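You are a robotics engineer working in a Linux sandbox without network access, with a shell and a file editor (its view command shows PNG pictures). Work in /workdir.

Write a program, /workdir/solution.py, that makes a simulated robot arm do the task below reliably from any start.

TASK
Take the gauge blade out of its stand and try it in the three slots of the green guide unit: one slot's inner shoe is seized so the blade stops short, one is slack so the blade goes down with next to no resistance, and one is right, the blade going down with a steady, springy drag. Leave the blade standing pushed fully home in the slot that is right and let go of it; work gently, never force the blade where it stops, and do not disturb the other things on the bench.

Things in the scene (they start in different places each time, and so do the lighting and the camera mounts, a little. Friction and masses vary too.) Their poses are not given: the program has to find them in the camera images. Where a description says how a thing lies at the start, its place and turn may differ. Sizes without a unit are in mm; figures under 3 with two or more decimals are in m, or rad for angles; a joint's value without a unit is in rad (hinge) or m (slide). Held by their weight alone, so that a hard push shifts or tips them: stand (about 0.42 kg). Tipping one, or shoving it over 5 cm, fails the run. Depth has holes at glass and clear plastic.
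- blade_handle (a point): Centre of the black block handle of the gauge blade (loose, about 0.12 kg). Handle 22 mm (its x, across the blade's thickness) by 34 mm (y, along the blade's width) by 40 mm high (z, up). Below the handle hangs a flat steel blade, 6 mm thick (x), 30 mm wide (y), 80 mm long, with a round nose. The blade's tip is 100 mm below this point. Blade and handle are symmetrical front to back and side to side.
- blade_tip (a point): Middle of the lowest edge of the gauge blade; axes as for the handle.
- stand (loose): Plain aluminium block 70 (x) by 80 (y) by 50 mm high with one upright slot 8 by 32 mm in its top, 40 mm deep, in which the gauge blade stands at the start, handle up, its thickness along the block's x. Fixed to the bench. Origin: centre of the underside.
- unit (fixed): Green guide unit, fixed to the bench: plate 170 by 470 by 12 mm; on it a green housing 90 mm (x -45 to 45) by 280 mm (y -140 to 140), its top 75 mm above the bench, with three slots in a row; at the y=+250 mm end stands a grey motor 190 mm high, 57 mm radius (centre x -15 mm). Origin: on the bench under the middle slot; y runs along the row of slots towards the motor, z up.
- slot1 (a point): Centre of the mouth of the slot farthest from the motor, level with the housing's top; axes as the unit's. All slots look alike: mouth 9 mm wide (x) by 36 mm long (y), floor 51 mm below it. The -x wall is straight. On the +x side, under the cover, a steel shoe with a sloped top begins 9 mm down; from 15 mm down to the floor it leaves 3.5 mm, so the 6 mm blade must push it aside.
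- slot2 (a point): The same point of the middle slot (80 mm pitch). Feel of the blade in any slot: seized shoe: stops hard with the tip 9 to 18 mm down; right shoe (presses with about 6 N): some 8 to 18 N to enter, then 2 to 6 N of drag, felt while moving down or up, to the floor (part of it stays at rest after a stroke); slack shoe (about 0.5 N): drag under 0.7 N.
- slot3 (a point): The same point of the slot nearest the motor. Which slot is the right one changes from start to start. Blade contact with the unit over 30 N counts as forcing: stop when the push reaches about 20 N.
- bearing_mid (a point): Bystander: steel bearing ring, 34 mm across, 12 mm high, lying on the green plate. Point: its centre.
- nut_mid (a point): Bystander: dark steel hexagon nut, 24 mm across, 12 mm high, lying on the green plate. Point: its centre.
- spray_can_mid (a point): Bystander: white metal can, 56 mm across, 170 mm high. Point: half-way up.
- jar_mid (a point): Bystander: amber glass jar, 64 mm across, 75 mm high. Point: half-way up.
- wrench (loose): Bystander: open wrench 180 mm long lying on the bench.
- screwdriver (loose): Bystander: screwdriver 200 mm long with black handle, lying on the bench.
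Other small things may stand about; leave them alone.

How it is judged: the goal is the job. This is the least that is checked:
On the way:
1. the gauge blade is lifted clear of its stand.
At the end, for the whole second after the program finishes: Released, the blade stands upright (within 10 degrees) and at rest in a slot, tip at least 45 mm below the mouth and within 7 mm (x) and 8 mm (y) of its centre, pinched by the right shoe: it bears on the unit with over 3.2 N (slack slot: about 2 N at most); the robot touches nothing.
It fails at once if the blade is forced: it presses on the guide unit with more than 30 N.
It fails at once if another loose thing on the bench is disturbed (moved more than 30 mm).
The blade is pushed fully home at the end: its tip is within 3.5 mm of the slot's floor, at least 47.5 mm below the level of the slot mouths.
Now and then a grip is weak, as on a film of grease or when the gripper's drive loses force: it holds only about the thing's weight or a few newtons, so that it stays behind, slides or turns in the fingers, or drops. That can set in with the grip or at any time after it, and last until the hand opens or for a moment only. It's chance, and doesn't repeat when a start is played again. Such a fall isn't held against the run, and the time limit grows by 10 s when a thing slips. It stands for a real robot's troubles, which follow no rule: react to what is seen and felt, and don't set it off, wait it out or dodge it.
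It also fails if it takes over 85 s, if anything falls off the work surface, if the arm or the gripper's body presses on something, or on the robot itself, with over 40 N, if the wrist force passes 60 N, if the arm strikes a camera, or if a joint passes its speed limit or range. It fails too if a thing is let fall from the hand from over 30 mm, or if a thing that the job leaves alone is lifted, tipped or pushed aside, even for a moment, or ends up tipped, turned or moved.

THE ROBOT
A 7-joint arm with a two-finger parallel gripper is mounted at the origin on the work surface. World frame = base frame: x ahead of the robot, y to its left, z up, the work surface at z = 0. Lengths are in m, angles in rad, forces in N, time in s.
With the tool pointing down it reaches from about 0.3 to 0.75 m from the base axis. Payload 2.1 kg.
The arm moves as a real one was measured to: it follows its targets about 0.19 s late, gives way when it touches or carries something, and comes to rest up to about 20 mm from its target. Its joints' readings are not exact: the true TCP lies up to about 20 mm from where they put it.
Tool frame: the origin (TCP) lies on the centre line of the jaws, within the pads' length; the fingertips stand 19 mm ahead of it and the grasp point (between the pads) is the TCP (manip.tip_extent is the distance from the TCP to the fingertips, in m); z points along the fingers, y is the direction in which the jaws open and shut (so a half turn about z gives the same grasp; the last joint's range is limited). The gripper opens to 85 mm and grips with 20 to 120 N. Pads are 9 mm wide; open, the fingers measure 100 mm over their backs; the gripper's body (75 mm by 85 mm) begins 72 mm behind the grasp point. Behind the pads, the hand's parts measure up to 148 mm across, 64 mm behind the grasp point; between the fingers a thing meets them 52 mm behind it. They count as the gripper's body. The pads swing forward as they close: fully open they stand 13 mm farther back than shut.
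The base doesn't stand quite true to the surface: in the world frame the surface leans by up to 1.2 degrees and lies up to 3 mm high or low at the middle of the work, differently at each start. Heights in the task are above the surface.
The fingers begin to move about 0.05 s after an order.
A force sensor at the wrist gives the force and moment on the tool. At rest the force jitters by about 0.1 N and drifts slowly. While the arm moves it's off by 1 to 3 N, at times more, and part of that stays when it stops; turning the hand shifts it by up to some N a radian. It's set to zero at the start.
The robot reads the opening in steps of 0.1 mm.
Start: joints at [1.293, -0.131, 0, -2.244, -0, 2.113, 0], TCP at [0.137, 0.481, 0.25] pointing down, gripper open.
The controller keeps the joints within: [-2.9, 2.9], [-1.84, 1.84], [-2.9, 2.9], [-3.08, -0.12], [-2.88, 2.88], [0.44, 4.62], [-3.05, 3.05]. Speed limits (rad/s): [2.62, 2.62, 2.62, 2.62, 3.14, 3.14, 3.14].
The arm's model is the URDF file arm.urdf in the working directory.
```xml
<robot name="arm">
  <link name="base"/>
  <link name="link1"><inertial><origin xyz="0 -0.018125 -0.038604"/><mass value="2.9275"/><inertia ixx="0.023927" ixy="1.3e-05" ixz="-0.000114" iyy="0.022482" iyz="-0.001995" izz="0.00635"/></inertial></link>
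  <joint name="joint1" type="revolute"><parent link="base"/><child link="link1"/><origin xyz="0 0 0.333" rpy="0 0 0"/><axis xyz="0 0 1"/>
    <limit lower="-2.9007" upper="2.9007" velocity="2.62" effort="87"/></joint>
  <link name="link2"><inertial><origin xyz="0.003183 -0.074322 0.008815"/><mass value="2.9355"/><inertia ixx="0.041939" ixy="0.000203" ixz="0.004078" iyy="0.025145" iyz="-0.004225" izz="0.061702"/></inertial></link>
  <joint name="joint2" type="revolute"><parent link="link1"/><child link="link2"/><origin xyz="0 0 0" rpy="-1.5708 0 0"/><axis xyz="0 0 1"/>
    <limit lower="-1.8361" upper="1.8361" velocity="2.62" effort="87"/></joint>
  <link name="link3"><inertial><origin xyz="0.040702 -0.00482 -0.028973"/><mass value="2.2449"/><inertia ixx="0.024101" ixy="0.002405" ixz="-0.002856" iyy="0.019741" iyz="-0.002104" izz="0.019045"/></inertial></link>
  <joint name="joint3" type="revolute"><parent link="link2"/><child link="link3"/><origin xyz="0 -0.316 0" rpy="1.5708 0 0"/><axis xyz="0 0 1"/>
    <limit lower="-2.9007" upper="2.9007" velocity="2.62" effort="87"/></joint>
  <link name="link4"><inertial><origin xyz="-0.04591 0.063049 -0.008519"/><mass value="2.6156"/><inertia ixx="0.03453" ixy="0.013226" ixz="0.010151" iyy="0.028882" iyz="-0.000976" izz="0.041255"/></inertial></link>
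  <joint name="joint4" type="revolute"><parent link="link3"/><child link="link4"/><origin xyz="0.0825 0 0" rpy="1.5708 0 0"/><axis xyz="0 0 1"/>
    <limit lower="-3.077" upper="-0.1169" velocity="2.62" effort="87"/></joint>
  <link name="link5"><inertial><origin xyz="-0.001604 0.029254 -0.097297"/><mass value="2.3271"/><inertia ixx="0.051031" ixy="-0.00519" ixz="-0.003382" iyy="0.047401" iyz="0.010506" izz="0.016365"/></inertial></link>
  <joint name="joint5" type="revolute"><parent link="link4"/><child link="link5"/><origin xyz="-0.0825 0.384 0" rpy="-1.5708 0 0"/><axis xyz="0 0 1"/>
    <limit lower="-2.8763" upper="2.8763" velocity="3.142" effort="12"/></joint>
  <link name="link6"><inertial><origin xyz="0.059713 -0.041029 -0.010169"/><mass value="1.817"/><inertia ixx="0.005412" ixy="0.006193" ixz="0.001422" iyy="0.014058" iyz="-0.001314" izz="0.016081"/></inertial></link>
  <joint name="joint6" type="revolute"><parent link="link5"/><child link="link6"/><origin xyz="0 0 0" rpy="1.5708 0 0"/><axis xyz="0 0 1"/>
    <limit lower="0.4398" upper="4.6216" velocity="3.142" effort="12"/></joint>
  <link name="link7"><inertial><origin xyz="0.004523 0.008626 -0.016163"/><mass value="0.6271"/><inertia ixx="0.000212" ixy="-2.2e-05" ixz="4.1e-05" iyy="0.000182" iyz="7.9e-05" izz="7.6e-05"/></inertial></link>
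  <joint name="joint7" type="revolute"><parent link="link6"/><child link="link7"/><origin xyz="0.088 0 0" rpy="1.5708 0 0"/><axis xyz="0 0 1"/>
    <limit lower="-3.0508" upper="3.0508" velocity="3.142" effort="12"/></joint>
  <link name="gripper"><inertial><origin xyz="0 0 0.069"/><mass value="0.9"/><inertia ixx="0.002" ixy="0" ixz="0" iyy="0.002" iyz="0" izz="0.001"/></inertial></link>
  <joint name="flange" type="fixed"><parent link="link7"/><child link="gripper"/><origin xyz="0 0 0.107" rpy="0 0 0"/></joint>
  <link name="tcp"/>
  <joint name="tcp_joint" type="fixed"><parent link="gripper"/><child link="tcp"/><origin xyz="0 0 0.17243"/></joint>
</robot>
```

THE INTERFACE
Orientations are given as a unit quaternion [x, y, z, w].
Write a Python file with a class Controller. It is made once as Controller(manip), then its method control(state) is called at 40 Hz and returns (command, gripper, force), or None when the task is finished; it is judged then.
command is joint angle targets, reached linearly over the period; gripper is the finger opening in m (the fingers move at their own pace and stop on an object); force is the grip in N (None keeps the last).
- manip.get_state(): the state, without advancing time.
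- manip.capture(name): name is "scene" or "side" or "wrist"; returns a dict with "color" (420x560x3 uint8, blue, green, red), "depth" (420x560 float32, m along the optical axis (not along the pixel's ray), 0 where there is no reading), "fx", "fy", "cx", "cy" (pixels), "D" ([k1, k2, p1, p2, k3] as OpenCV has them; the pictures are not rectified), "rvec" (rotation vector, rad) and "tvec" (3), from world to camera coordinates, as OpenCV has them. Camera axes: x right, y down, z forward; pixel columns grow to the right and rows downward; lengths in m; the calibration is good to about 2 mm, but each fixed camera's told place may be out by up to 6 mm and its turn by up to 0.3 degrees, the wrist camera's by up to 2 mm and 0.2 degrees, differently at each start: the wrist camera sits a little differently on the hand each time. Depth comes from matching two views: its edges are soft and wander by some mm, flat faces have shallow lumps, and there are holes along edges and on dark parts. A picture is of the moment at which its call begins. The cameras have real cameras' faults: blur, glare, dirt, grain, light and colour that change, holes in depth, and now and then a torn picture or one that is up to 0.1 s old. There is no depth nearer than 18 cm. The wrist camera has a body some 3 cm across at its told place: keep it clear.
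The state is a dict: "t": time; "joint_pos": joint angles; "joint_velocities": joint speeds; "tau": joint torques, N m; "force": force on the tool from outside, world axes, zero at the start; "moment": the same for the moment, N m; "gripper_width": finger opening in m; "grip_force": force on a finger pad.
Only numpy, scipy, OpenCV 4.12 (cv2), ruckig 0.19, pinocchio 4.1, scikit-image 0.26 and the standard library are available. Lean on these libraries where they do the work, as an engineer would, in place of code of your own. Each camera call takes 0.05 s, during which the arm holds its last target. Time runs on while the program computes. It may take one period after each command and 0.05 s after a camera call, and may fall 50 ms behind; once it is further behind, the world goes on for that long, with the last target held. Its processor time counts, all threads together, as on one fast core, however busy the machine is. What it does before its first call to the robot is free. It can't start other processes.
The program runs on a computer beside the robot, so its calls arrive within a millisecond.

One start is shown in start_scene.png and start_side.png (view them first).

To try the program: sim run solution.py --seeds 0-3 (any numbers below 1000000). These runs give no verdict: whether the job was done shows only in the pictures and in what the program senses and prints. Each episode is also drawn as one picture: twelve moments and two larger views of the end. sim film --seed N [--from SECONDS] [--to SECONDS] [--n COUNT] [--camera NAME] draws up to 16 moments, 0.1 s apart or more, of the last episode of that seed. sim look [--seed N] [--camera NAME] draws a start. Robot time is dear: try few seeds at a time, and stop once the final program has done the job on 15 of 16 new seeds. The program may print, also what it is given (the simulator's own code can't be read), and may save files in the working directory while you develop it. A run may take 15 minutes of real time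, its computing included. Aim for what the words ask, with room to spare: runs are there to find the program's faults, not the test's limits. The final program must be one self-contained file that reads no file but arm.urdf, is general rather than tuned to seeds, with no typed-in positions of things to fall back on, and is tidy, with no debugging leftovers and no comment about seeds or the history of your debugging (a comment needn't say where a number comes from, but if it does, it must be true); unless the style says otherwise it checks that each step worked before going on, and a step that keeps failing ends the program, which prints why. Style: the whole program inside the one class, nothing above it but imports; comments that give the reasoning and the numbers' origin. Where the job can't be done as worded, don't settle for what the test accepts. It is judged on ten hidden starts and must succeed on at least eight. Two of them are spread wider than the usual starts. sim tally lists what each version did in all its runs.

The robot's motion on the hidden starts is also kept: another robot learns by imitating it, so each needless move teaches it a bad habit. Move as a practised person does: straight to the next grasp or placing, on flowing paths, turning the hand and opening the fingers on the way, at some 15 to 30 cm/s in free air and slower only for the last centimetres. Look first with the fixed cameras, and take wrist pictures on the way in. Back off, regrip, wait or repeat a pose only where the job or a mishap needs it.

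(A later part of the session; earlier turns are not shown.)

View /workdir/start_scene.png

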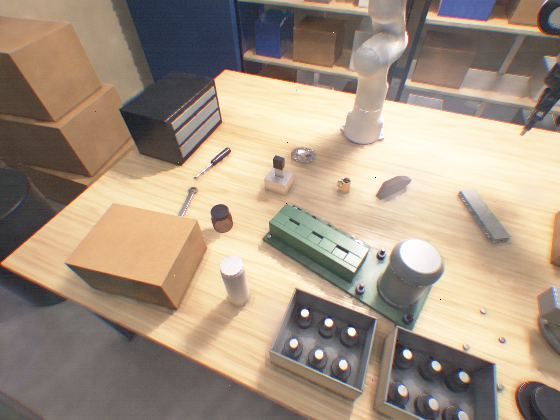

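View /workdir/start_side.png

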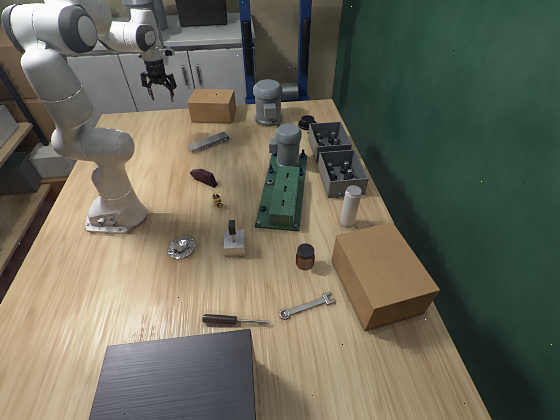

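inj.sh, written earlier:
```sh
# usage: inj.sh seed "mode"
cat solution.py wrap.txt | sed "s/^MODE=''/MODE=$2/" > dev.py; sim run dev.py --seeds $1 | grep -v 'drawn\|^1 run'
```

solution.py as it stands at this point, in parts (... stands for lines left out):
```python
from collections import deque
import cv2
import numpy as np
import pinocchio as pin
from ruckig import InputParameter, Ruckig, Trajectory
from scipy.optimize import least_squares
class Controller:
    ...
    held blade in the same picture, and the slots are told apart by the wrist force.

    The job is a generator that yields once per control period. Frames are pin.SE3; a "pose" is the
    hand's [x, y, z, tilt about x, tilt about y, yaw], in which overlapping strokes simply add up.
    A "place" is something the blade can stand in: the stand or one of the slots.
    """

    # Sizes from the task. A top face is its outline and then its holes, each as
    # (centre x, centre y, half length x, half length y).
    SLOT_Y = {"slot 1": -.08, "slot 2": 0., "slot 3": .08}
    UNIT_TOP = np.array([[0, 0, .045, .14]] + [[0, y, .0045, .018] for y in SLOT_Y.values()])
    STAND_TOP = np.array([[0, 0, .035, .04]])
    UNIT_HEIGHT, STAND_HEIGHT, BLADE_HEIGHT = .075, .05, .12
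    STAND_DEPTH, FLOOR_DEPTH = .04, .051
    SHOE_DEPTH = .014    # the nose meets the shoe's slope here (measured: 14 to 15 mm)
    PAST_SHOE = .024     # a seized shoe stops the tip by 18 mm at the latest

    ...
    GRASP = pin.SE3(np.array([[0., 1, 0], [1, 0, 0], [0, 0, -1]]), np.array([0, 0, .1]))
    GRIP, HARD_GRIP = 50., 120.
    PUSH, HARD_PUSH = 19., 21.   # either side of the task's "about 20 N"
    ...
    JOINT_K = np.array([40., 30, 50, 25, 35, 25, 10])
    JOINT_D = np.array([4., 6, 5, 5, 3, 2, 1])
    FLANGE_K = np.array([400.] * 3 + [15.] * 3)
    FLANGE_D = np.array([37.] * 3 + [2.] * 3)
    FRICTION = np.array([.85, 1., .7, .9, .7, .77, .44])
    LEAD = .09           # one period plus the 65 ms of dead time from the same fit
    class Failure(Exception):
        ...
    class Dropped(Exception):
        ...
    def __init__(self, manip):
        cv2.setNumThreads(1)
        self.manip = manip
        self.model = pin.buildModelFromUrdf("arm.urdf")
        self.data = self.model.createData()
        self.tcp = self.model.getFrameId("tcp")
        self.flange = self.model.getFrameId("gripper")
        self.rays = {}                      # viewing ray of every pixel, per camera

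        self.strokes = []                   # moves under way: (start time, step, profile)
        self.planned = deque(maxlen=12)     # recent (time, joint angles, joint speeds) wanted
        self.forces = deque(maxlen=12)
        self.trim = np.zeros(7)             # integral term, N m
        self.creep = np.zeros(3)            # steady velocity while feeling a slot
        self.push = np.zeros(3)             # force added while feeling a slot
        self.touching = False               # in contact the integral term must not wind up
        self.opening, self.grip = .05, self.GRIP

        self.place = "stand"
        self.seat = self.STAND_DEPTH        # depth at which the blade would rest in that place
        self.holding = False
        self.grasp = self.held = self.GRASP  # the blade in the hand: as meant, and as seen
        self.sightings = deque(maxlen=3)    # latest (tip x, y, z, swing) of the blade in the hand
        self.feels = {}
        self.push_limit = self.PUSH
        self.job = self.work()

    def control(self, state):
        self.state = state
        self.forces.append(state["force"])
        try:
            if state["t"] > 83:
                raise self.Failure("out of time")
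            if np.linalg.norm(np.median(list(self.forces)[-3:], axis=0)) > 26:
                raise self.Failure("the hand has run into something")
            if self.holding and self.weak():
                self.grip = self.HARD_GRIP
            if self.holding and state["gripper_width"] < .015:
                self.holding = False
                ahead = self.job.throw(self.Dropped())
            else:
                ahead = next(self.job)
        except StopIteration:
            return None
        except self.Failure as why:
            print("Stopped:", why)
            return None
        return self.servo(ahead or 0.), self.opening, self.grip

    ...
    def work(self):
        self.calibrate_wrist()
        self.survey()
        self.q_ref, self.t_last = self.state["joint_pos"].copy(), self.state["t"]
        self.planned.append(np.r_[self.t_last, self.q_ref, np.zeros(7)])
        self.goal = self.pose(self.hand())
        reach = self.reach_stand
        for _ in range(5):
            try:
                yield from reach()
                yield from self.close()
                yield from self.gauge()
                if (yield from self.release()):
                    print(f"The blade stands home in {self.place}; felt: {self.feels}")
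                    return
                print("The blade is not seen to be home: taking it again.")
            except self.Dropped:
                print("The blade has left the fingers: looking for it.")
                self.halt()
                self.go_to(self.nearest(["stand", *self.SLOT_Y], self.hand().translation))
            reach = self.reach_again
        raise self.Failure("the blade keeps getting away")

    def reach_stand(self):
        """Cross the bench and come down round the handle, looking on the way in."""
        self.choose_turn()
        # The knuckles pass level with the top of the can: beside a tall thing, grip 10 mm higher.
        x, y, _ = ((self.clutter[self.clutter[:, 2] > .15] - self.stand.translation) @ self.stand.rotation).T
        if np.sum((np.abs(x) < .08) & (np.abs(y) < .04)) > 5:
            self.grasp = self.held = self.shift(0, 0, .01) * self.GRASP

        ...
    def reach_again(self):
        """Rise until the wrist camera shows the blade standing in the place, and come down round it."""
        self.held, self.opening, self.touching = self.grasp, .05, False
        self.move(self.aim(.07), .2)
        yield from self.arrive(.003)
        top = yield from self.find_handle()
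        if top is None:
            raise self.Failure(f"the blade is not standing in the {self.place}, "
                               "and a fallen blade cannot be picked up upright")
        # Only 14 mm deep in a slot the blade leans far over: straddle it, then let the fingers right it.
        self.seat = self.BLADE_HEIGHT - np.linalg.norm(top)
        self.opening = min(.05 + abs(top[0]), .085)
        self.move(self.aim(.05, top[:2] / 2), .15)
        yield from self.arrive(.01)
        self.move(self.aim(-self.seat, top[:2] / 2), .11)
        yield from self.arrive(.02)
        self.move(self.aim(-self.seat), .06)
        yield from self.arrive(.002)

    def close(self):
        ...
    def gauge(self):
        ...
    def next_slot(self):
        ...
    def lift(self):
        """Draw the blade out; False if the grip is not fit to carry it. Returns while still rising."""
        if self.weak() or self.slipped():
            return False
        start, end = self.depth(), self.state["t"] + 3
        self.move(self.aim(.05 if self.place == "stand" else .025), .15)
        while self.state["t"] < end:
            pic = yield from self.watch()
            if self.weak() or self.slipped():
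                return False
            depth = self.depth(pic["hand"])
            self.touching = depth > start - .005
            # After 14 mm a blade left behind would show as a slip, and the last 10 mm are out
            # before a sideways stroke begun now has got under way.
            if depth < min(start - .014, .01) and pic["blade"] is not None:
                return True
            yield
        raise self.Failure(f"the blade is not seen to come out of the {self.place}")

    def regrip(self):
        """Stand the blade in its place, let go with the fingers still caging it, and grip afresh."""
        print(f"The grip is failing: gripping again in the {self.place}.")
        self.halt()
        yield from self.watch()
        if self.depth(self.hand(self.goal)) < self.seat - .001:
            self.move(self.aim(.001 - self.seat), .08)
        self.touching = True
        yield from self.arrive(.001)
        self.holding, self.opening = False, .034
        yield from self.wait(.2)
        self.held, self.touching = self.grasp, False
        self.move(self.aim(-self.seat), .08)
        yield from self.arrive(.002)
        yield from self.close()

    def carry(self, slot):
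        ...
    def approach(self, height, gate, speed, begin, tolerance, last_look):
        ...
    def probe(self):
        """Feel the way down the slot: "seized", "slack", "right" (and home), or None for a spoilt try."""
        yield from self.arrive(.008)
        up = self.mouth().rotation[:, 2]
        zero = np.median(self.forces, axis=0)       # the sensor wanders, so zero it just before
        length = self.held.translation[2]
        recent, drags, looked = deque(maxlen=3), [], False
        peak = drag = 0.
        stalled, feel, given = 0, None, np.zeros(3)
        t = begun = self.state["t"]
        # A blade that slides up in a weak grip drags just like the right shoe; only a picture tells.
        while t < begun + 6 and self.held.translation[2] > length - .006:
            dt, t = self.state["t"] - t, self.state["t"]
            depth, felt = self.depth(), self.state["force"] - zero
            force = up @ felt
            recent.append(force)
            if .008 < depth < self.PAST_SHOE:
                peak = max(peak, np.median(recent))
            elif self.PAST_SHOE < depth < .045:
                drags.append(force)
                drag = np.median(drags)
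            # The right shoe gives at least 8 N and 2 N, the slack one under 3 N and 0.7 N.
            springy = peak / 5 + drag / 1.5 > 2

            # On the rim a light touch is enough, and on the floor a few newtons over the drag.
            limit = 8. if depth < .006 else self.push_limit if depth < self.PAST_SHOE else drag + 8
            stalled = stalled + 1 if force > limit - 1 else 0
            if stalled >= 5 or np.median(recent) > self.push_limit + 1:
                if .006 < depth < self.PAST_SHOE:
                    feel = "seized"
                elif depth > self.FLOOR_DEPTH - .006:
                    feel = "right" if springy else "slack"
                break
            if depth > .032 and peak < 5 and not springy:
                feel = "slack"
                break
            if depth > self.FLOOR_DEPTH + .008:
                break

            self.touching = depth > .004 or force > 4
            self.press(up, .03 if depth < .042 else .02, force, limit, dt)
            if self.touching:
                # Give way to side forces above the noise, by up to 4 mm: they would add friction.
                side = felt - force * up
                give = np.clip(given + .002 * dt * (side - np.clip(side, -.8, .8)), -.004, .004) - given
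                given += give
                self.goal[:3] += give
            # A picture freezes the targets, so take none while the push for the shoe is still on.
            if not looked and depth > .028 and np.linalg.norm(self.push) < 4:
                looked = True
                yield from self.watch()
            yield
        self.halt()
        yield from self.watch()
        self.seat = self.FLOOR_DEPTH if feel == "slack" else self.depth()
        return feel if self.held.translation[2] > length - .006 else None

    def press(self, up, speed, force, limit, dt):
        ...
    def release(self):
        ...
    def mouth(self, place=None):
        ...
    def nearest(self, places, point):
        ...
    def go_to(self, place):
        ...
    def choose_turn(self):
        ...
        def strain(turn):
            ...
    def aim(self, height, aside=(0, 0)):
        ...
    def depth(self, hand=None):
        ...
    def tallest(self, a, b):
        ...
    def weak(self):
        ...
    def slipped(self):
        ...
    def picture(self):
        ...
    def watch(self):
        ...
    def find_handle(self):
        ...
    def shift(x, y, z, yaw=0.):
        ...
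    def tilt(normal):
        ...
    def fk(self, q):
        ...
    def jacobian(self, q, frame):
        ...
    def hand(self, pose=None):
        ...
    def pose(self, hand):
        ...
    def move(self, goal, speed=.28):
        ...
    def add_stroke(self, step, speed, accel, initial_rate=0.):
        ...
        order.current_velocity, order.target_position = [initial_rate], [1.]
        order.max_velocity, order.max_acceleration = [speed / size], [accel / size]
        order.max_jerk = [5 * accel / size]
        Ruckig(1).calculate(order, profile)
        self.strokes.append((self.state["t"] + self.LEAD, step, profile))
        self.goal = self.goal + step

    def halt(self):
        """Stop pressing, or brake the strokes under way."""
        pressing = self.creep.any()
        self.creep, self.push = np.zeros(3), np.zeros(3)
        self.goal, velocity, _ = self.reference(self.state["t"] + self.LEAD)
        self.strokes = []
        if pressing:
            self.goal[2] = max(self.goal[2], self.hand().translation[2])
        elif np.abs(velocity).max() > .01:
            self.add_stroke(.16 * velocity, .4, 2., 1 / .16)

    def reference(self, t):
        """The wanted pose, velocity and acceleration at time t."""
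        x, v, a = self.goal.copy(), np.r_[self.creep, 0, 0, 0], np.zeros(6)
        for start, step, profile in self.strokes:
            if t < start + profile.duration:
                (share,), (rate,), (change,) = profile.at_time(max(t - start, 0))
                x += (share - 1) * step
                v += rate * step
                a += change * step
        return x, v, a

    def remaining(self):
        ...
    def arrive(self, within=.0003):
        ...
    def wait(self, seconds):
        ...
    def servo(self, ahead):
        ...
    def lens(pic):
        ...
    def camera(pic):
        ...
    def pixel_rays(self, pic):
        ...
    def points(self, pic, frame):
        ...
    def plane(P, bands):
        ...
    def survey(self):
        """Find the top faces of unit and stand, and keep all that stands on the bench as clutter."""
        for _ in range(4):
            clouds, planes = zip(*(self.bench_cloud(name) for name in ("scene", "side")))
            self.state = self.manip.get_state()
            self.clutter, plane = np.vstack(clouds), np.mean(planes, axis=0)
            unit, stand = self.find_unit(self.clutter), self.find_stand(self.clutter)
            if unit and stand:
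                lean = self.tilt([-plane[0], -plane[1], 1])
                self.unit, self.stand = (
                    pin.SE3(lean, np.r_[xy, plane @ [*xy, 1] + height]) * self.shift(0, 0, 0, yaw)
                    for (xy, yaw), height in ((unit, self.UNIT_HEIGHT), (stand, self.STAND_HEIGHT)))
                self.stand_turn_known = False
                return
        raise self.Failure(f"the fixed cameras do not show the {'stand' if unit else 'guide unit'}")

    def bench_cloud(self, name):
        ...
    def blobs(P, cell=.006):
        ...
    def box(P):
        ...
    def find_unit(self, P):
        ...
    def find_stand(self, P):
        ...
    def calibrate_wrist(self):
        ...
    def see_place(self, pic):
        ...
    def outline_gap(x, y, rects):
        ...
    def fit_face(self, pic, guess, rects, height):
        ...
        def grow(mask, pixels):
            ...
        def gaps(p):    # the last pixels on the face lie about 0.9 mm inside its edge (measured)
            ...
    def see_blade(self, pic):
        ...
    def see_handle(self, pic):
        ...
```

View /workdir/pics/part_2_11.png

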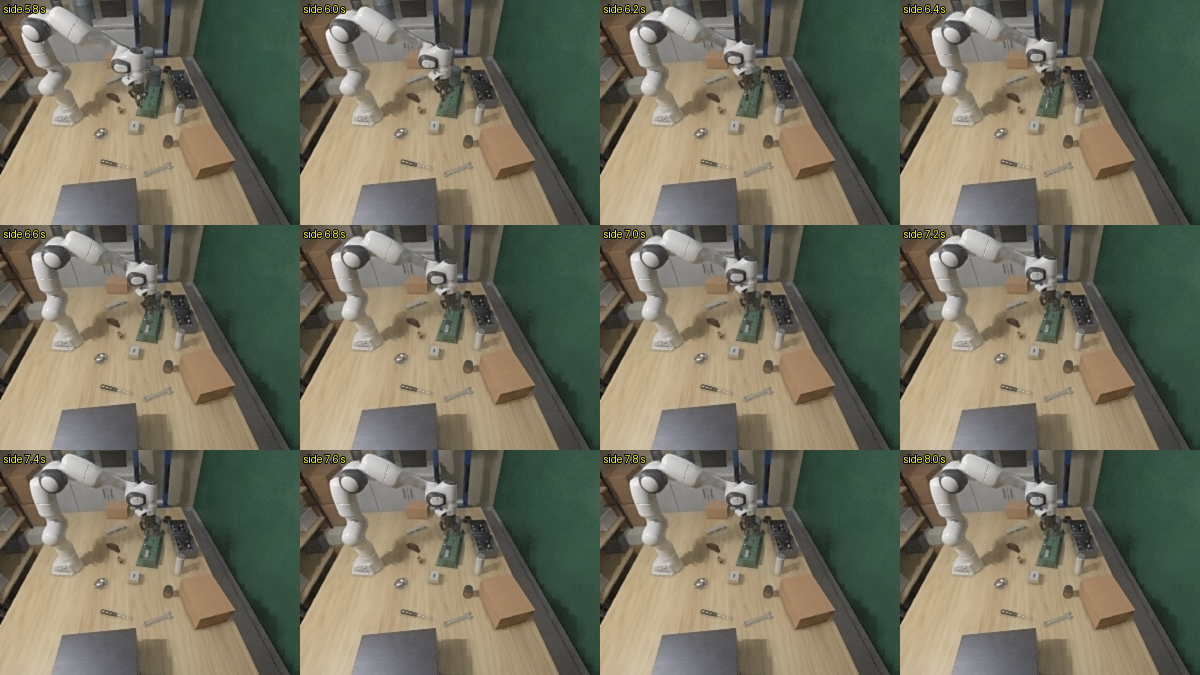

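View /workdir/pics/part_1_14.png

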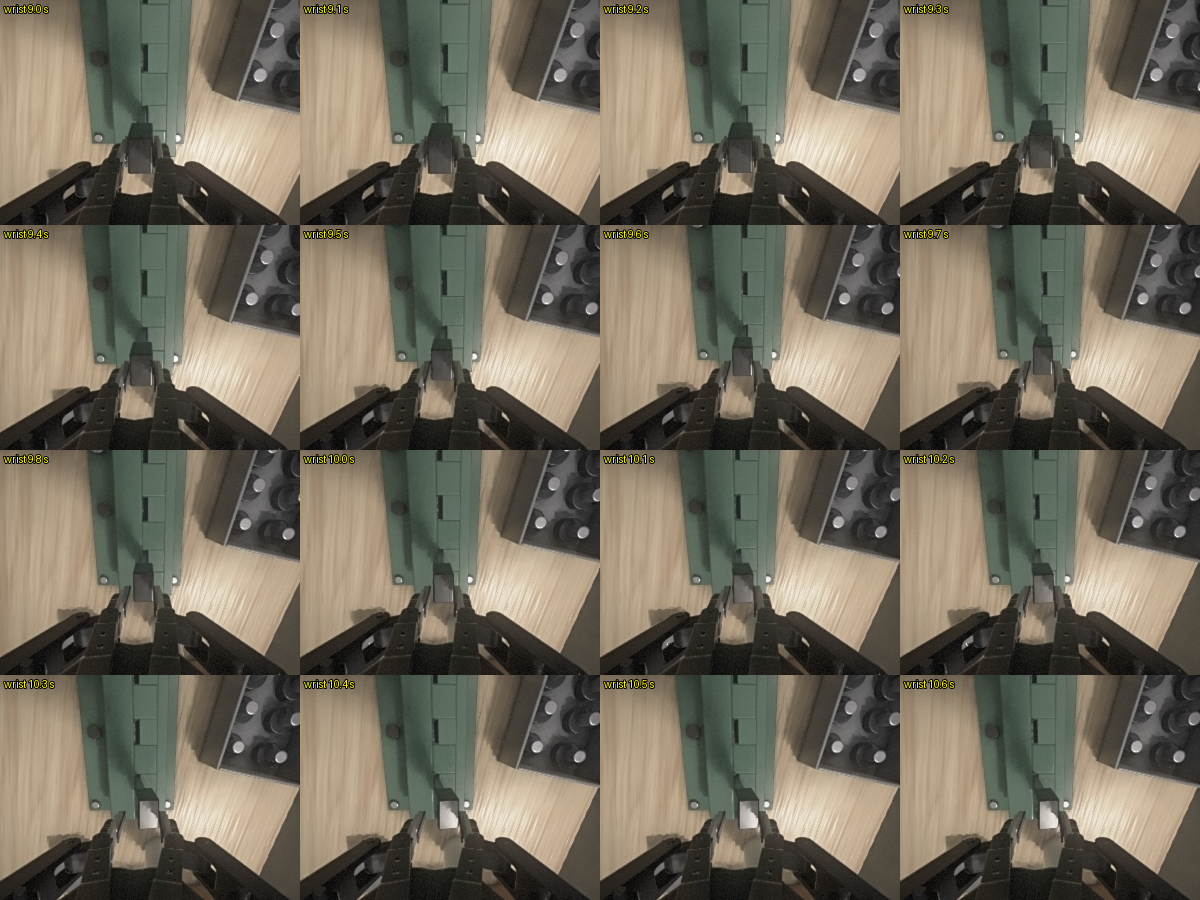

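```bash
cd /workdir; python - <<'E'
exec(open('ed.py').read())
B("    def halt(self):","    def reference",'''    def halt(self, blocked=False):
        """End all motion: on the spot if the hand bears on something, else by braking hard."""
        self.creep, self.push = np.zeros(3), np.zeros(3)
        self.goal, velocity, _ = self.reference(self.state["t"] + self.LEAD)
        self.strokes = []
        speed = max(np.linalg.norm(velocity[:3]), .2 * np.linalg.norm(velocity[3:]))
        if blocked:
            self.goal[2] = max(self.goal[2], self.hand().translation[2])
        elif speed > .01:
            lapse = np.sqrt(speed / 20)     # stopping distance over speed at this stroke's jerk
            self.add_stroke(lapse * velocity, 2 * speed, 4., 1 / lapse)

    def lower(self, goal, speed, within=.002):
        """Move to `goal`, but stop and return False if something pushes back with 6 N."""
        zero = np.median(self.forces, axis=0)
        self.move(goal, speed)
        for _ in self.arrive(within):
            if (self.force() - zero)[2] > 6:
                self.halt(blocked=True)
                return False
            yield
        return True

    def force(self):
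        """The wrist force without its one-period spikes."""
        return np.median(list(self.forces)[-3:], axis=0)

''')
R("np.linalg.norm(np.median(list(self.forces)[-3:], axis=0)) > 26","np.linalg.norm(self.force()) > 26")
R("""            yield
        self.halt()
        yield from self.watch()
        self.seat""","""            yield
        self.halt(blocked=True)
        yield from self.watch()
        self.seat""")
R("recent, drags, looked = deque(maxlen=3), [], False","drags, looked = [], False")
R("""            force = up @ felt
            recent.append(force)
""","""            force, steady = up @ felt, up @ (self.force() - zero)
""")
R("max(peak, np.median(recent))","max(peak, steady)")
R("np.median(recent) > self.push_limit","steady > self.push_limit")
B("""        self.halt()
        yield from self.watch()
        if self.depth(self.hand""","    def carry","""        self.halt()
        yield from self.arrive(.001)
        yield from self.watch()
        if self.depth() < self.seat - .001:
            yield from self.lower(self.aim(.001 - self.seat), .06, .001)
        self.holding, self.opening, self.touching = False, .034, True
        yield from self.wait(.2)
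        self.held, self.touching = self.grasp, False
        if not (yield from self.lower(self.aim(-self.seat), .06)):
            raise self.Dropped
        yield from self.close()

""")
B("""        self.move(self.aim(-self.seat, top[:2] / 2), .11)""","    def close","""        if not (yield from self.lower(self.aim(-self.seat, top[:2] / 2), .08, .01)):
            raise self.Dropped
        self.move(self.aim(-self.seat), .06)
        yield from self.arrive(.002)

""")
R("""        self.move(self.aim(.05 if self.place == "stand" else .025), .15)
""","""        self.move(*((self.aim(.05), .15) if self.place == "stand" else (self.aim(.025), .12)))
""")
R("""                print("The blade has left the fingers: looking for it.")
""","""                print("The blade is not in the fingers: looking for it.")
""")
W()
E
sed -i 's/if kind==0: return r\[0\],(.0226 if s.held.translation\[2\]<.135 else 0),r\[2\]/if kind==0: return r[0],(.0226 if s.hand().translation[2]<s.z0+.037 else 0),r[2]/; s/s.fault=st\[.t.\]; s.note/s.fault=st["t"]; s.z0=s.hand().translation[2]; s.note/' wrap.txt
bash inj.sh 14 "(0,'lift','slot 1',0,99)"; bash inj.sh 17 "(0,'probe','slot 1',0.9,0.45)"; bash inj.sh 12 "(2,'probe','slot 1',0.1,99)"; bash inj.sh 15 "(0,'carry','slot 1',0.5,0.075)"
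```

```text
seed 14: ran (21.39 s, 0.17 s of it while the program computed)
  peaks (forces smoothed over 0.04 s; joint_speed as a share of its limit): {'wrist_N': 18.87, 'joint_speed': 0.35}
  printed:
    The grip is failing: gripping again in the stand.
    The grip is failing: gripping again in the slot 1.
    The blade is not in the fingers: looking for it.
    The blade stands home in slot 2; felt: {'slot 1': 'seized', 'slot 2': 'right'}
    saved r32
    5.45 lift stand False depth 37.8 [ -1.35   -0.196 100.   ]
    7.12 regrip stand None depth 39.9 [  0.   0. 100.]
    7.70 lift stand True depth 1.1 [ -1.008  -0.342 100.   ]
    10.88 probe slot 1 seized depth 14.8 [ -1.154  -0.336 100.   ]
    10.95 FAULT
    11.35 lift slot 1 False depth 7.0 [ -1.548   0.321 113.993]
    12.40 find_handle slot 1 [0.001 0.001 0.106] depth -69.8 [  0.   0. 100.]
    13.85 reach_again slot 1 None depth 12.3 [  0.   0. 100.]
    14.95 lift slot 1 True depth -15.5 [ -0.597   0.388 100.   ]
    18.90 probe slot 2 right depth 51.2 [ -0.404   0.201 100.   ]
    19.80 find_handle slot 2 [-0.001 -0.     0.069] depth -17.0 [  0.   0. 100.]
    19.93 release slot 2 True depth -20.3 [  0.   0. 100.]
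seed 17: ran (23.85 s, 0.25 s of it while the program computed)
  peaks (forces smoothed over 0.04 s; joint_speed as a share of its limit): {'wrist_N': 19.46, 'joint_speed': 0.34}
  printed:
    The grip is failing: gripping again in the slot 1.
    The blade stands home in slot 3; felt: {'slot 1': 'slack', 'slot 2': 'seized', 'slot 3': 'right'}
    saved r33
    5.80 lift stand True depth 0.4 [ -1.453   0.856 100.   ]
    8.82 FAULT
    10.12 probe slot 1 None depth 49.9 [ -1.75    0.885 125.   ]
    10.12 lift slot 1 False depth 49.9 [ -1.75    0.885 125.   ]
    10.20 noblade
    11.43 regrip slot 1 None depth 49.6 [  0.   0. 100.]
    12.20 lift slot 1 True depth -8.6 [ -0.655   1.235 100.   ]
    14.20 probe slot 1 slack depth 33.9 [ -0.392   1.208 100.   ]
    14.78 lift slot 1 True depth -2.6 [ -0.983   1.091 100.   ]
    17.12 probe slot 2 seized depth 13.5 [ -0.694   1.347 100.   ]
    17.60 lift slot 2 True depth -6.7 [ -0.794   1.24  100.   ]
    21.30 probe slot 3 right depth 49.9 [ -0.331   0.957 100.   ]
    22.20 find_handle slot 3 [-0.    -0.     0.069] depth -17.4 [  0.   0. 100.]
    22.30 release slot 3 True depth -20.4 [  0.   0. 100.]
seed 12: ran (16.79 s, 0.14 s of it while the program computed)
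  peaks (forces smoothed over 0.04 s; joint_speed as a share of its limit): {'wrist_N': 12.08, 'joint_speed': 0.32}
  printed:
    The grip is failing: gripping again in the slot 1.
    The blade stands home in slot 1; felt: {'slot 1': 'right'}
    saved r34
    5.70 lift stand True depth 1.0 [ -1.24    0.537 100.   ]
    7.90 FAULT
    9.53 probe slot 1 None depth 13.4 [-2.086  0.527 83.5  ]
    9.53 lift slot 1 False depth 13.4 [-2.086  0.527 83.5  ]
    10.68 regrip slot 1 None depth 13.1 [  0.   0. 100.]
    11.15 lift slot 1 True depth -7.2 [ -0.811   0.943 100.   ]
    14.35 probe slot 1 right depth 50.0 [ -1.143   1.14  100.   ]
    15.25 find_handle slot 1 [-0.     0.001  0.069] depth -17.4 [  0.   0. 100.]
    15.35 release slot 1 True depth -20.4 [  0.   0. 100.]
seed 15: ran (9.52 s, 0.09 s of it while the program computed)
  peaks (forces smoothed over 0.04 s; joint_speed as a share of its limit): {'wrist_N': 3.41, 'joint_speed': 0.34}
  printed:
    The blade is not in the fingers: looking for it.
    Stopped: the blade is not standing in the stand, and a fallen blade cannot be picked up upright
    saved r35
    5.75 lift stand True depth 0.7 [ -1.472   1.807 100.   ]
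    6.28 FAULT
    6.53 noblade
    8.12 find_handle stand None depth -69.3 [  0.   0. 100.]
```

```bash
cd /workdir; cat > extra.txt <<'E'
_Dev=Controller
class Controller(_Dev):
    PUSH=10.5
    missed=False
    def survey(s):
        super().survey(); s.stand=s.stand*s.shift(0,0,0,np.pi/2)
    def tallest(s,a,b): return .17
    def approach(s,*a,**k):
        yield from super().approach(*a,**k)
        if s.holding and not s.missed:
            s.missed=True; s.move(s.goal+np.r_[s.unit.rotation[:,1]*.008,0,0,0])
E
cat solution.py wrap.txt extra.txt > dev.py; sim run dev.py --seeds 20 | grep -v drawn
sed -i 's/^        if kind==0:/        if kind==-1: return r[0],(.085 if s.hand().translation[2]<s.z0+.037 else 0),r[2]\n        if kind==0:/' wrap.txt; bash inj.sh 6 "(-1,'lift','slot 1',0,99)"
```

```text
seed 20: ran (26.37 s, 0.37 s of it while the program computed)
  peaks (forces smoothed over 0.04 s; joint_speed as a share of its limit): {'wrist_N': 14.28, 'joint_speed': 0.41}
  printed:
    The blade stands home in slot 2; felt: {'slot 3': 'slack', 'slot 2': 'right'}
    saved r36
    7.58 lift stand True depth 1.0 [ -0.869   0.244 100.   ]
    11.55 probe slot 1 None depth 0.3 [ -0.968   0.149 100.   ]
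    12.12 lift slot 1 True depth -22.5 [ -1.143   0.129 100.   ]
    13.78 probe slot 1 seized depth 14.5 [ -1.192   0.119 100.   ]
    14.25 lift slot 1 True depth -6.4 [ -1.236   0.197 100.   ]
    16.38 probe slot 2 seized depth 14.6 [ -1.43    0.036 100.   ]
    16.85 lift slot 2 True depth -6.4 [ -1.454   0.07  100.   ]
    19.35 probe slot 3 slack depth 34.0 [ -0.732   0.424 100.   ]
    19.93 lift slot 3 True depth -2.9 [ -0.807   0.175 100.   ]
    23.68 probe slot 2 right depth 51.3 [ -0.781   0.251 100.   ]
    24.60 find_handle slot 2 [-0.     0.001  0.069] depth -18.5 [  0.   0. 100.]
    24.70 release slot 2 True depth -20.7 [  0.   0. 100.]
1 run
seed 6: ran (17.27 s, 0.15 s of it while the program computed)
  peaks (forces smoothed over 0.04 s; joint_speed as a share of its limit): {'wrist_N': 19.01, 'joint_speed': 0.37}
  printed:
    The grip is failing: gripping again in the slot 1.
    The blade stands home in slot 2; felt: {'slot 1': 'seized', 'slot 2': 'right'}
    saved r37
    5.28 lift stand True depth 0.8 [ -1.174   0.157 100.   ]
    8.20 probe slot 1 seized depth 14.7 [ -1.292   0.069 100.   ]
    8.28 FAULT
    8.68 lift slot 1 False depth 7.6 [ -0.951  -0.644 116.503]
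    10.57 regrip slot 1 None depth 14.4 [  0.   0. 100.]
    11.05 lift slot 1 True depth -5.4 [ -0.689   0.375 100.   ]
    14.80 probe slot 2 right depth 51.4 [ -0.341   0.348 100.   ]
    15.72 find_handle slot 2 [-0.     0.     0.069] depth -18.4 [  0.   0. 100.]
    15.82 release slot 2 True depth -20.5 [  0.   0. 100.]
```

```bash
cd /workdir; python - <<'E'
exec(open('ed.py').read())
s=s.replace('"stand"','self.STAND').replace('the {self.place}','{self.place}')
R("    SLOT_Y = {",'    STAND = "the stand"\n    SLOT_Y = {')
R("""    # Sizes from the task. A top face is its outline and then its holes, each as
    # (centre x, centre y, half length x, half length y).
    STAND = "the stand"
""","""    STAND = "the stand"

    # Sizes from the task. A top face is its outline and then its holes, each as
    # (centre x, centre y, half length x, half length y).
""")
R("            # The right shoe gives at least 8 N and 2 N, the slack one under 3 N and 0.7 N.\n",
  "            # By the task the right shoe gives a peak of 8 N and a drag of 2 N at least, and the\n            # slack one a drag under 0.7 N; its measured peak is under 3 N.\n")
R("""        self.rays = {}                      # viewing ray of every pixel, per camera

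""","""        self.rays = {}                      # viewing ray of every pixel, per camera

        self.state = None
        self.mount = None                   # the wrist camera in the tool frame
        self.unit = self.stand = None       # frames at the middle of their top faces
        self.stand_turn_known = False
        self.clutter = None                 # (x, y, height) of all that stands on the bench

        self.goal = None                    # the pose at which all strokes together end
        self.q_ref = self.t_last = None     # joint angles last planned, and when
""")
R("""                self.stand_turn_known = False
                return""","""                return""")
R("""        self.holding = False
        self.grasp = self.held = self.GRASP  # the blade in the hand: as meant, and as seen
        self.sightings = deque(maxlen=3)    # latest (tip x, y, z, swing) of the blade in the hand
""","""        self.turn = None                    # which way round the blade goes into it
        self.holding = False
        self.grasp = self.GRASP             # the blade in the hand as meant...
        self.held = self.GRASP              # ...and as seen
        self.sightings = deque(maxlen=3)    # latest (tip x, y, z, swing) of the blade in the hand
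        self.gripped = None                 # the same when it was gripped
""")
R('"and a fallen blade cannot be picked up upright"','"and this program cannot pick up a fallen one"')
R("drag = np.median(drags)\n","drag = np.median(drags)\n")
R("""            if depth > self.FLOOR_DEPTH + .008:
""","""            if depth > self.FLOOR_DEPTH + .008:     # below the floor: the blade must be sliding
""")
R("""            if depth > .032 and peak < 5 and not springy:
""","""            if depth > .032 and peak < 5 and not springy:   # no need to go on to the floor
""")
W()
E
awk 'length>115' solution.py; grep -n "STAND\b" solution.py | head -20; sim run solution.py --seeds 100-107 | grep -v drawn
```

```text
22:    STAND = "the stand"
81:        self.place = self.STAND
136:                self.go_to(self.nearest([self.STAND, *self.SLOT_Y], self.hand().translation))
237:        self.move(*((self.aim(.05), .15) if self.place == self.STAND else (self.aim(.025), .12)))
269:        if self.place == self.STAND:
400:        return self.stand if place == self.STAND else self.unit * self.shift(-.001, self.SLOT_Y[place], 0)
406:        other_thing = (place == self.STAND) != (self.place == self.STAND)
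737:        if self.place != self.STAND:
seed 100: ran (15.1 s)
  peaks (forces smoothed over 0.04 s; joint_speed as a share of its limit): {'wrist_N': 13.27, 'joint_speed': 0.42}
  printed:
    The blade stands home in slot 2; felt: {'slot 1': 'slack', 'slot 2': 'right'}
seed 101: ran (18.42 s)
  peaks (forces smoothed over 0.04 s; joint_speed as a share of its limit): {'wrist_N': 19.62, 'joint_speed': 0.38}
  printed:
    The blade stands home in slot 3; felt: {'slot 1': 'seized', 'slot 2': 'slack', 'slot 3': 'right'}
seed 102: ran (14.87 s)
  peaks (forces smoothed over 0.04 s; joint_speed as a share of its limit): {'wrist_N': 19.38, 'joint_speed': 0.32}
  printed:
    The blade stands home in slot 2; felt: {'slot 1': 'seized', 'slot 2': 'right'}
seed 103: ran (13.62 s)
  peaks (forces smoothed over 0.04 s; joint_speed as a share of its limit): {'wrist_N': 12.13, 'joint_speed': 0.39}
  printed:
    The blade stands home in slot 1; felt: {'slot 1': 'right'}
seed 104: ran (14.97 s)
  peaks (forces smoothed over 0.04 s; joint_speed as a share of its limit): {'wrist_N': 19.77, 'joint_speed': 0.37}
  printed:
    The blade stands home in slot 2; felt: {'slot 1': 'seized', 'slot 2': 'right'}
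seed 105: ran (18.1 s)
  peaks (forces smoothed over 0.04 s; joint_speed as a share of its limit): {'wrist_N': 19.37, 'joint_speed': 0.31}
  printed:
    The blade stands home in slot 3; felt: {'slot 1': 'slack', 'slot 2': 'seized', 'slot 3': 'right'}
seed 106: ran (16.22 s)
  peaks (forces smoothed over 0.04 s; joint_speed as a share of its limit): {'wrist_N': 18.5, 'joint_speed': 0.43}
  printed:
    The blade stands home in slot 2; felt: {'slot 1': 'seized', 'slot 2': 'right'}
seed 107: ran (12.6 s)
  peaks (forces smoothed over 0.04 s; joint_speed as a share of its limit): {'wrist_N': 12.55, 'joint_speed': 0.39}
  printed:
    The blade stands home in slot 1; felt: {'slot 1': 'right'}
8 run
```

```bash
cd /workdir; sim run solution.py --seeds 108-115; ls -t pics | head -3
```

```text
seed 108: ran (12.12 s)
  peaks (forces smoothed over 0.04 s; joint_speed as a share of its limit): {'wrist_N': 14.03, 'joint_speed': 0.33}
  printed:
    The blade stands home in slot 1; felt: {'slot 1': 'right'}
seed 109: ran (13.85 s)
  peaks (forces smoothed over 0.04 s; joint_speed as a share of its limit): {'wrist_N': 12.44, 'joint_speed': 0.39}
  printed:
    The blade stands home in slot 1; felt: {'slot 1': 'right'}
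seed 110: ran (16.6 s)
  peaks (forces smoothed over 0.04 s; joint_speed as a share of its limit): {'wrist_N': 18.58, 'joint_speed': 0.37}
  printed:
    The blade stands home in slot 2; felt: {'slot 1': 'seized', 'slot 2': 'right'}
seed 111: ran (19.15 s)
  peaks (forces smoothed over 0.04 s; joint_speed as a share of its limit): {'wrist_N': 18.54, 'joint_speed': 0.35}
  printed:
    The blade stands home in slot 3; felt: {'slot 1': 'seized', 'slot 2': 'slack', 'slot 3': 'right'}
seed 112: ran (15.27 s)
  peaks (forces smoothed over 0.04 s; joint_speed as a share of its limit): {'wrist_N': 19.48, 'joint_speed': 0.31}
  printed:
    The blade stands home in slot 2; felt: {'slot 1': 'seized', 'slot 2': 'right'}
seed 113: ran (18.67 s)
  peaks (forces smoothed over 0.04 s; joint_speed as a share of its limit): {'wrist_N': 19.34, 'joint_speed': 0.38}
  printed:
    The blade stands home in slot 3; felt: {'slot 1': 'slack', 'slot 2': 'seized', 'slot 3': 'right'}
seed 114: ran (17.35 s)
  peaks (forces smoothed over 0.04 s; joint_speed as a share of its limit): {'wrist_N': 13.83, 'joint_speed': 0.35}
  printed:
    The blade stands home in slot 2; felt: {'slot 1': 'slack', 'slot 2': 'right'}
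seed 115: ran (18.35 s)
  peaks (forces smoothed over 0.04 s; joint_speed as a share of its limit): {'wrist_N': 18.8, 'joint_speed': 0.34}
  printed:
    The blade stands home in slot 3; felt: {'slot 1': 'seized', 'slot 2': 'slack', 'slot 3': 'right'}
seed 108 drawn, picture: /workdir/pics/film_54_108.png
seed 109 drawn, picture: /workdir/pics/film_54_109.png
seed 110 drawn, picture: /workdir/pics/film_54_110.png
seed 111 drawn, picture: /workdir/pics/film_54_111.png
seed 112 drawn, picture: /workdir/pics/film_54_112.png
seed 113 drawn, picture: /workdir/pics/film_54_113.png
seed 114 drawn, picture: /workdir/pics/film_54_114.png
seed 115 drawn, picture: /workdir/pics/film_54_115.png
8 run
film_54_115.png
film_54_114.png
film_54_113.png
```

View /workdir/pics/film_54_111.png

```bash
cd /workdir; sim tally | cut -c1-260; grep -n -i "seed\|debug\|note(" solution.py; head -12 solution.py; mkdir -p dev && mv a.py b.py h.py t*.py v*.py idn*.py base.py core.py armsim.py grab.py plot.py show.py st.py ld.py ed.py dev.py *.txt inj.sh data dev/; ls
```

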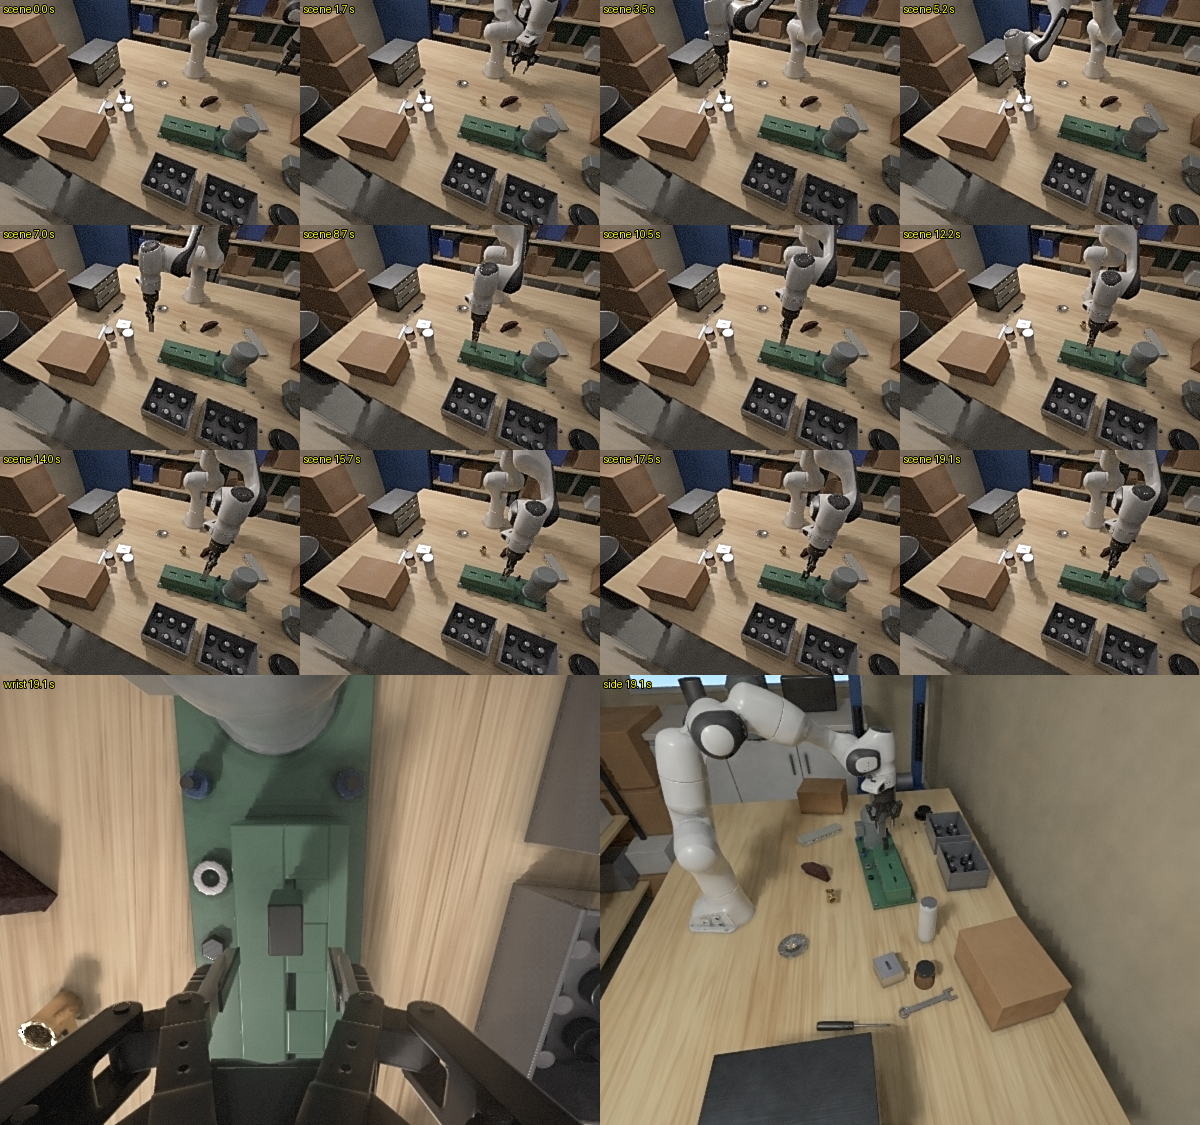

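```text
versions 1-8: 27 runs
version 9, dev.py: 1 runs, on seeds 10; peak wrist force 19 N, highest fall 0 mm, largest shift of a thing to be left alone 0 mm
version 10, dev.py: 1 runs, on seeds 14; peak wrist force 19 N, highest fall 0 mm, largest shift of a thing to be left alone 0 mm
version 11, dev.py: 1 runs, on seeds 4; peak wrist force 12 N, highest fall 0 mm, largest shift of a thing to be left alone 0 mm
version 12, dev.py: 1 runs, on seeds 14; peak wrist force 28 N, highest fall 0 mm, largest shift of a thing to be left alone 0 mm
version 13, dev.py: 1 runs, on seeds 11; peak wrist force 2 N, highest fall 11 mm, largest shift of a thing to be left alone 0 mm
version 14, dev.py: 1 runs, on seeds 14; peak wrist force 19 N, highest fall 0 mm, largest shift of a thing to be left alone 0 mm
version 15, dev.py: 1 runs, on seeds 17; peak wrist force 20 N, highest fall 0 mm, largest shift of a thing to be left alone 0 mm
version 16, dev.py: 1 runs, on seeds 12; peak wrist force 12 N, highest fall 0 mm, largest shift of a thing to be left alone 0 mm
version 17, dev.py: 1 runs, on seeds 15; peak wrist force 3 N, highest fall 62 mm, largest shift of a thing to be left alone 0 mm
version 18, dev.py: 1 runs, on seeds 20; peak wrist force 14 N, highest fall 0 mm, largest shift of a thing to be left alone 0 mm
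version 19, dev.py: 1 runs, on seeds 6; peak wrist force 19 N, highest fall 0 mm, largest shift of a thing to be left alone 0 mm
version 20, solution.py as it stands: 16 runs, on seeds 100-115; peak wrist force 20 N, highest fall 0 mm, largest shift of a thing to be left alone 0 mm
from collections import deque

import cv2
import numpy as np
import pinocchio as pin
from ruckig import InputParameter, Ruckig, Trajectory
from scipy.optimize import least_squares


class Controller:
    """Takes the gauge blade from its stand, tries it in the slots and leaves it home in the right one.

arm.urdf
dev
pics
solution.py
start_scene.png
start_side.png
```

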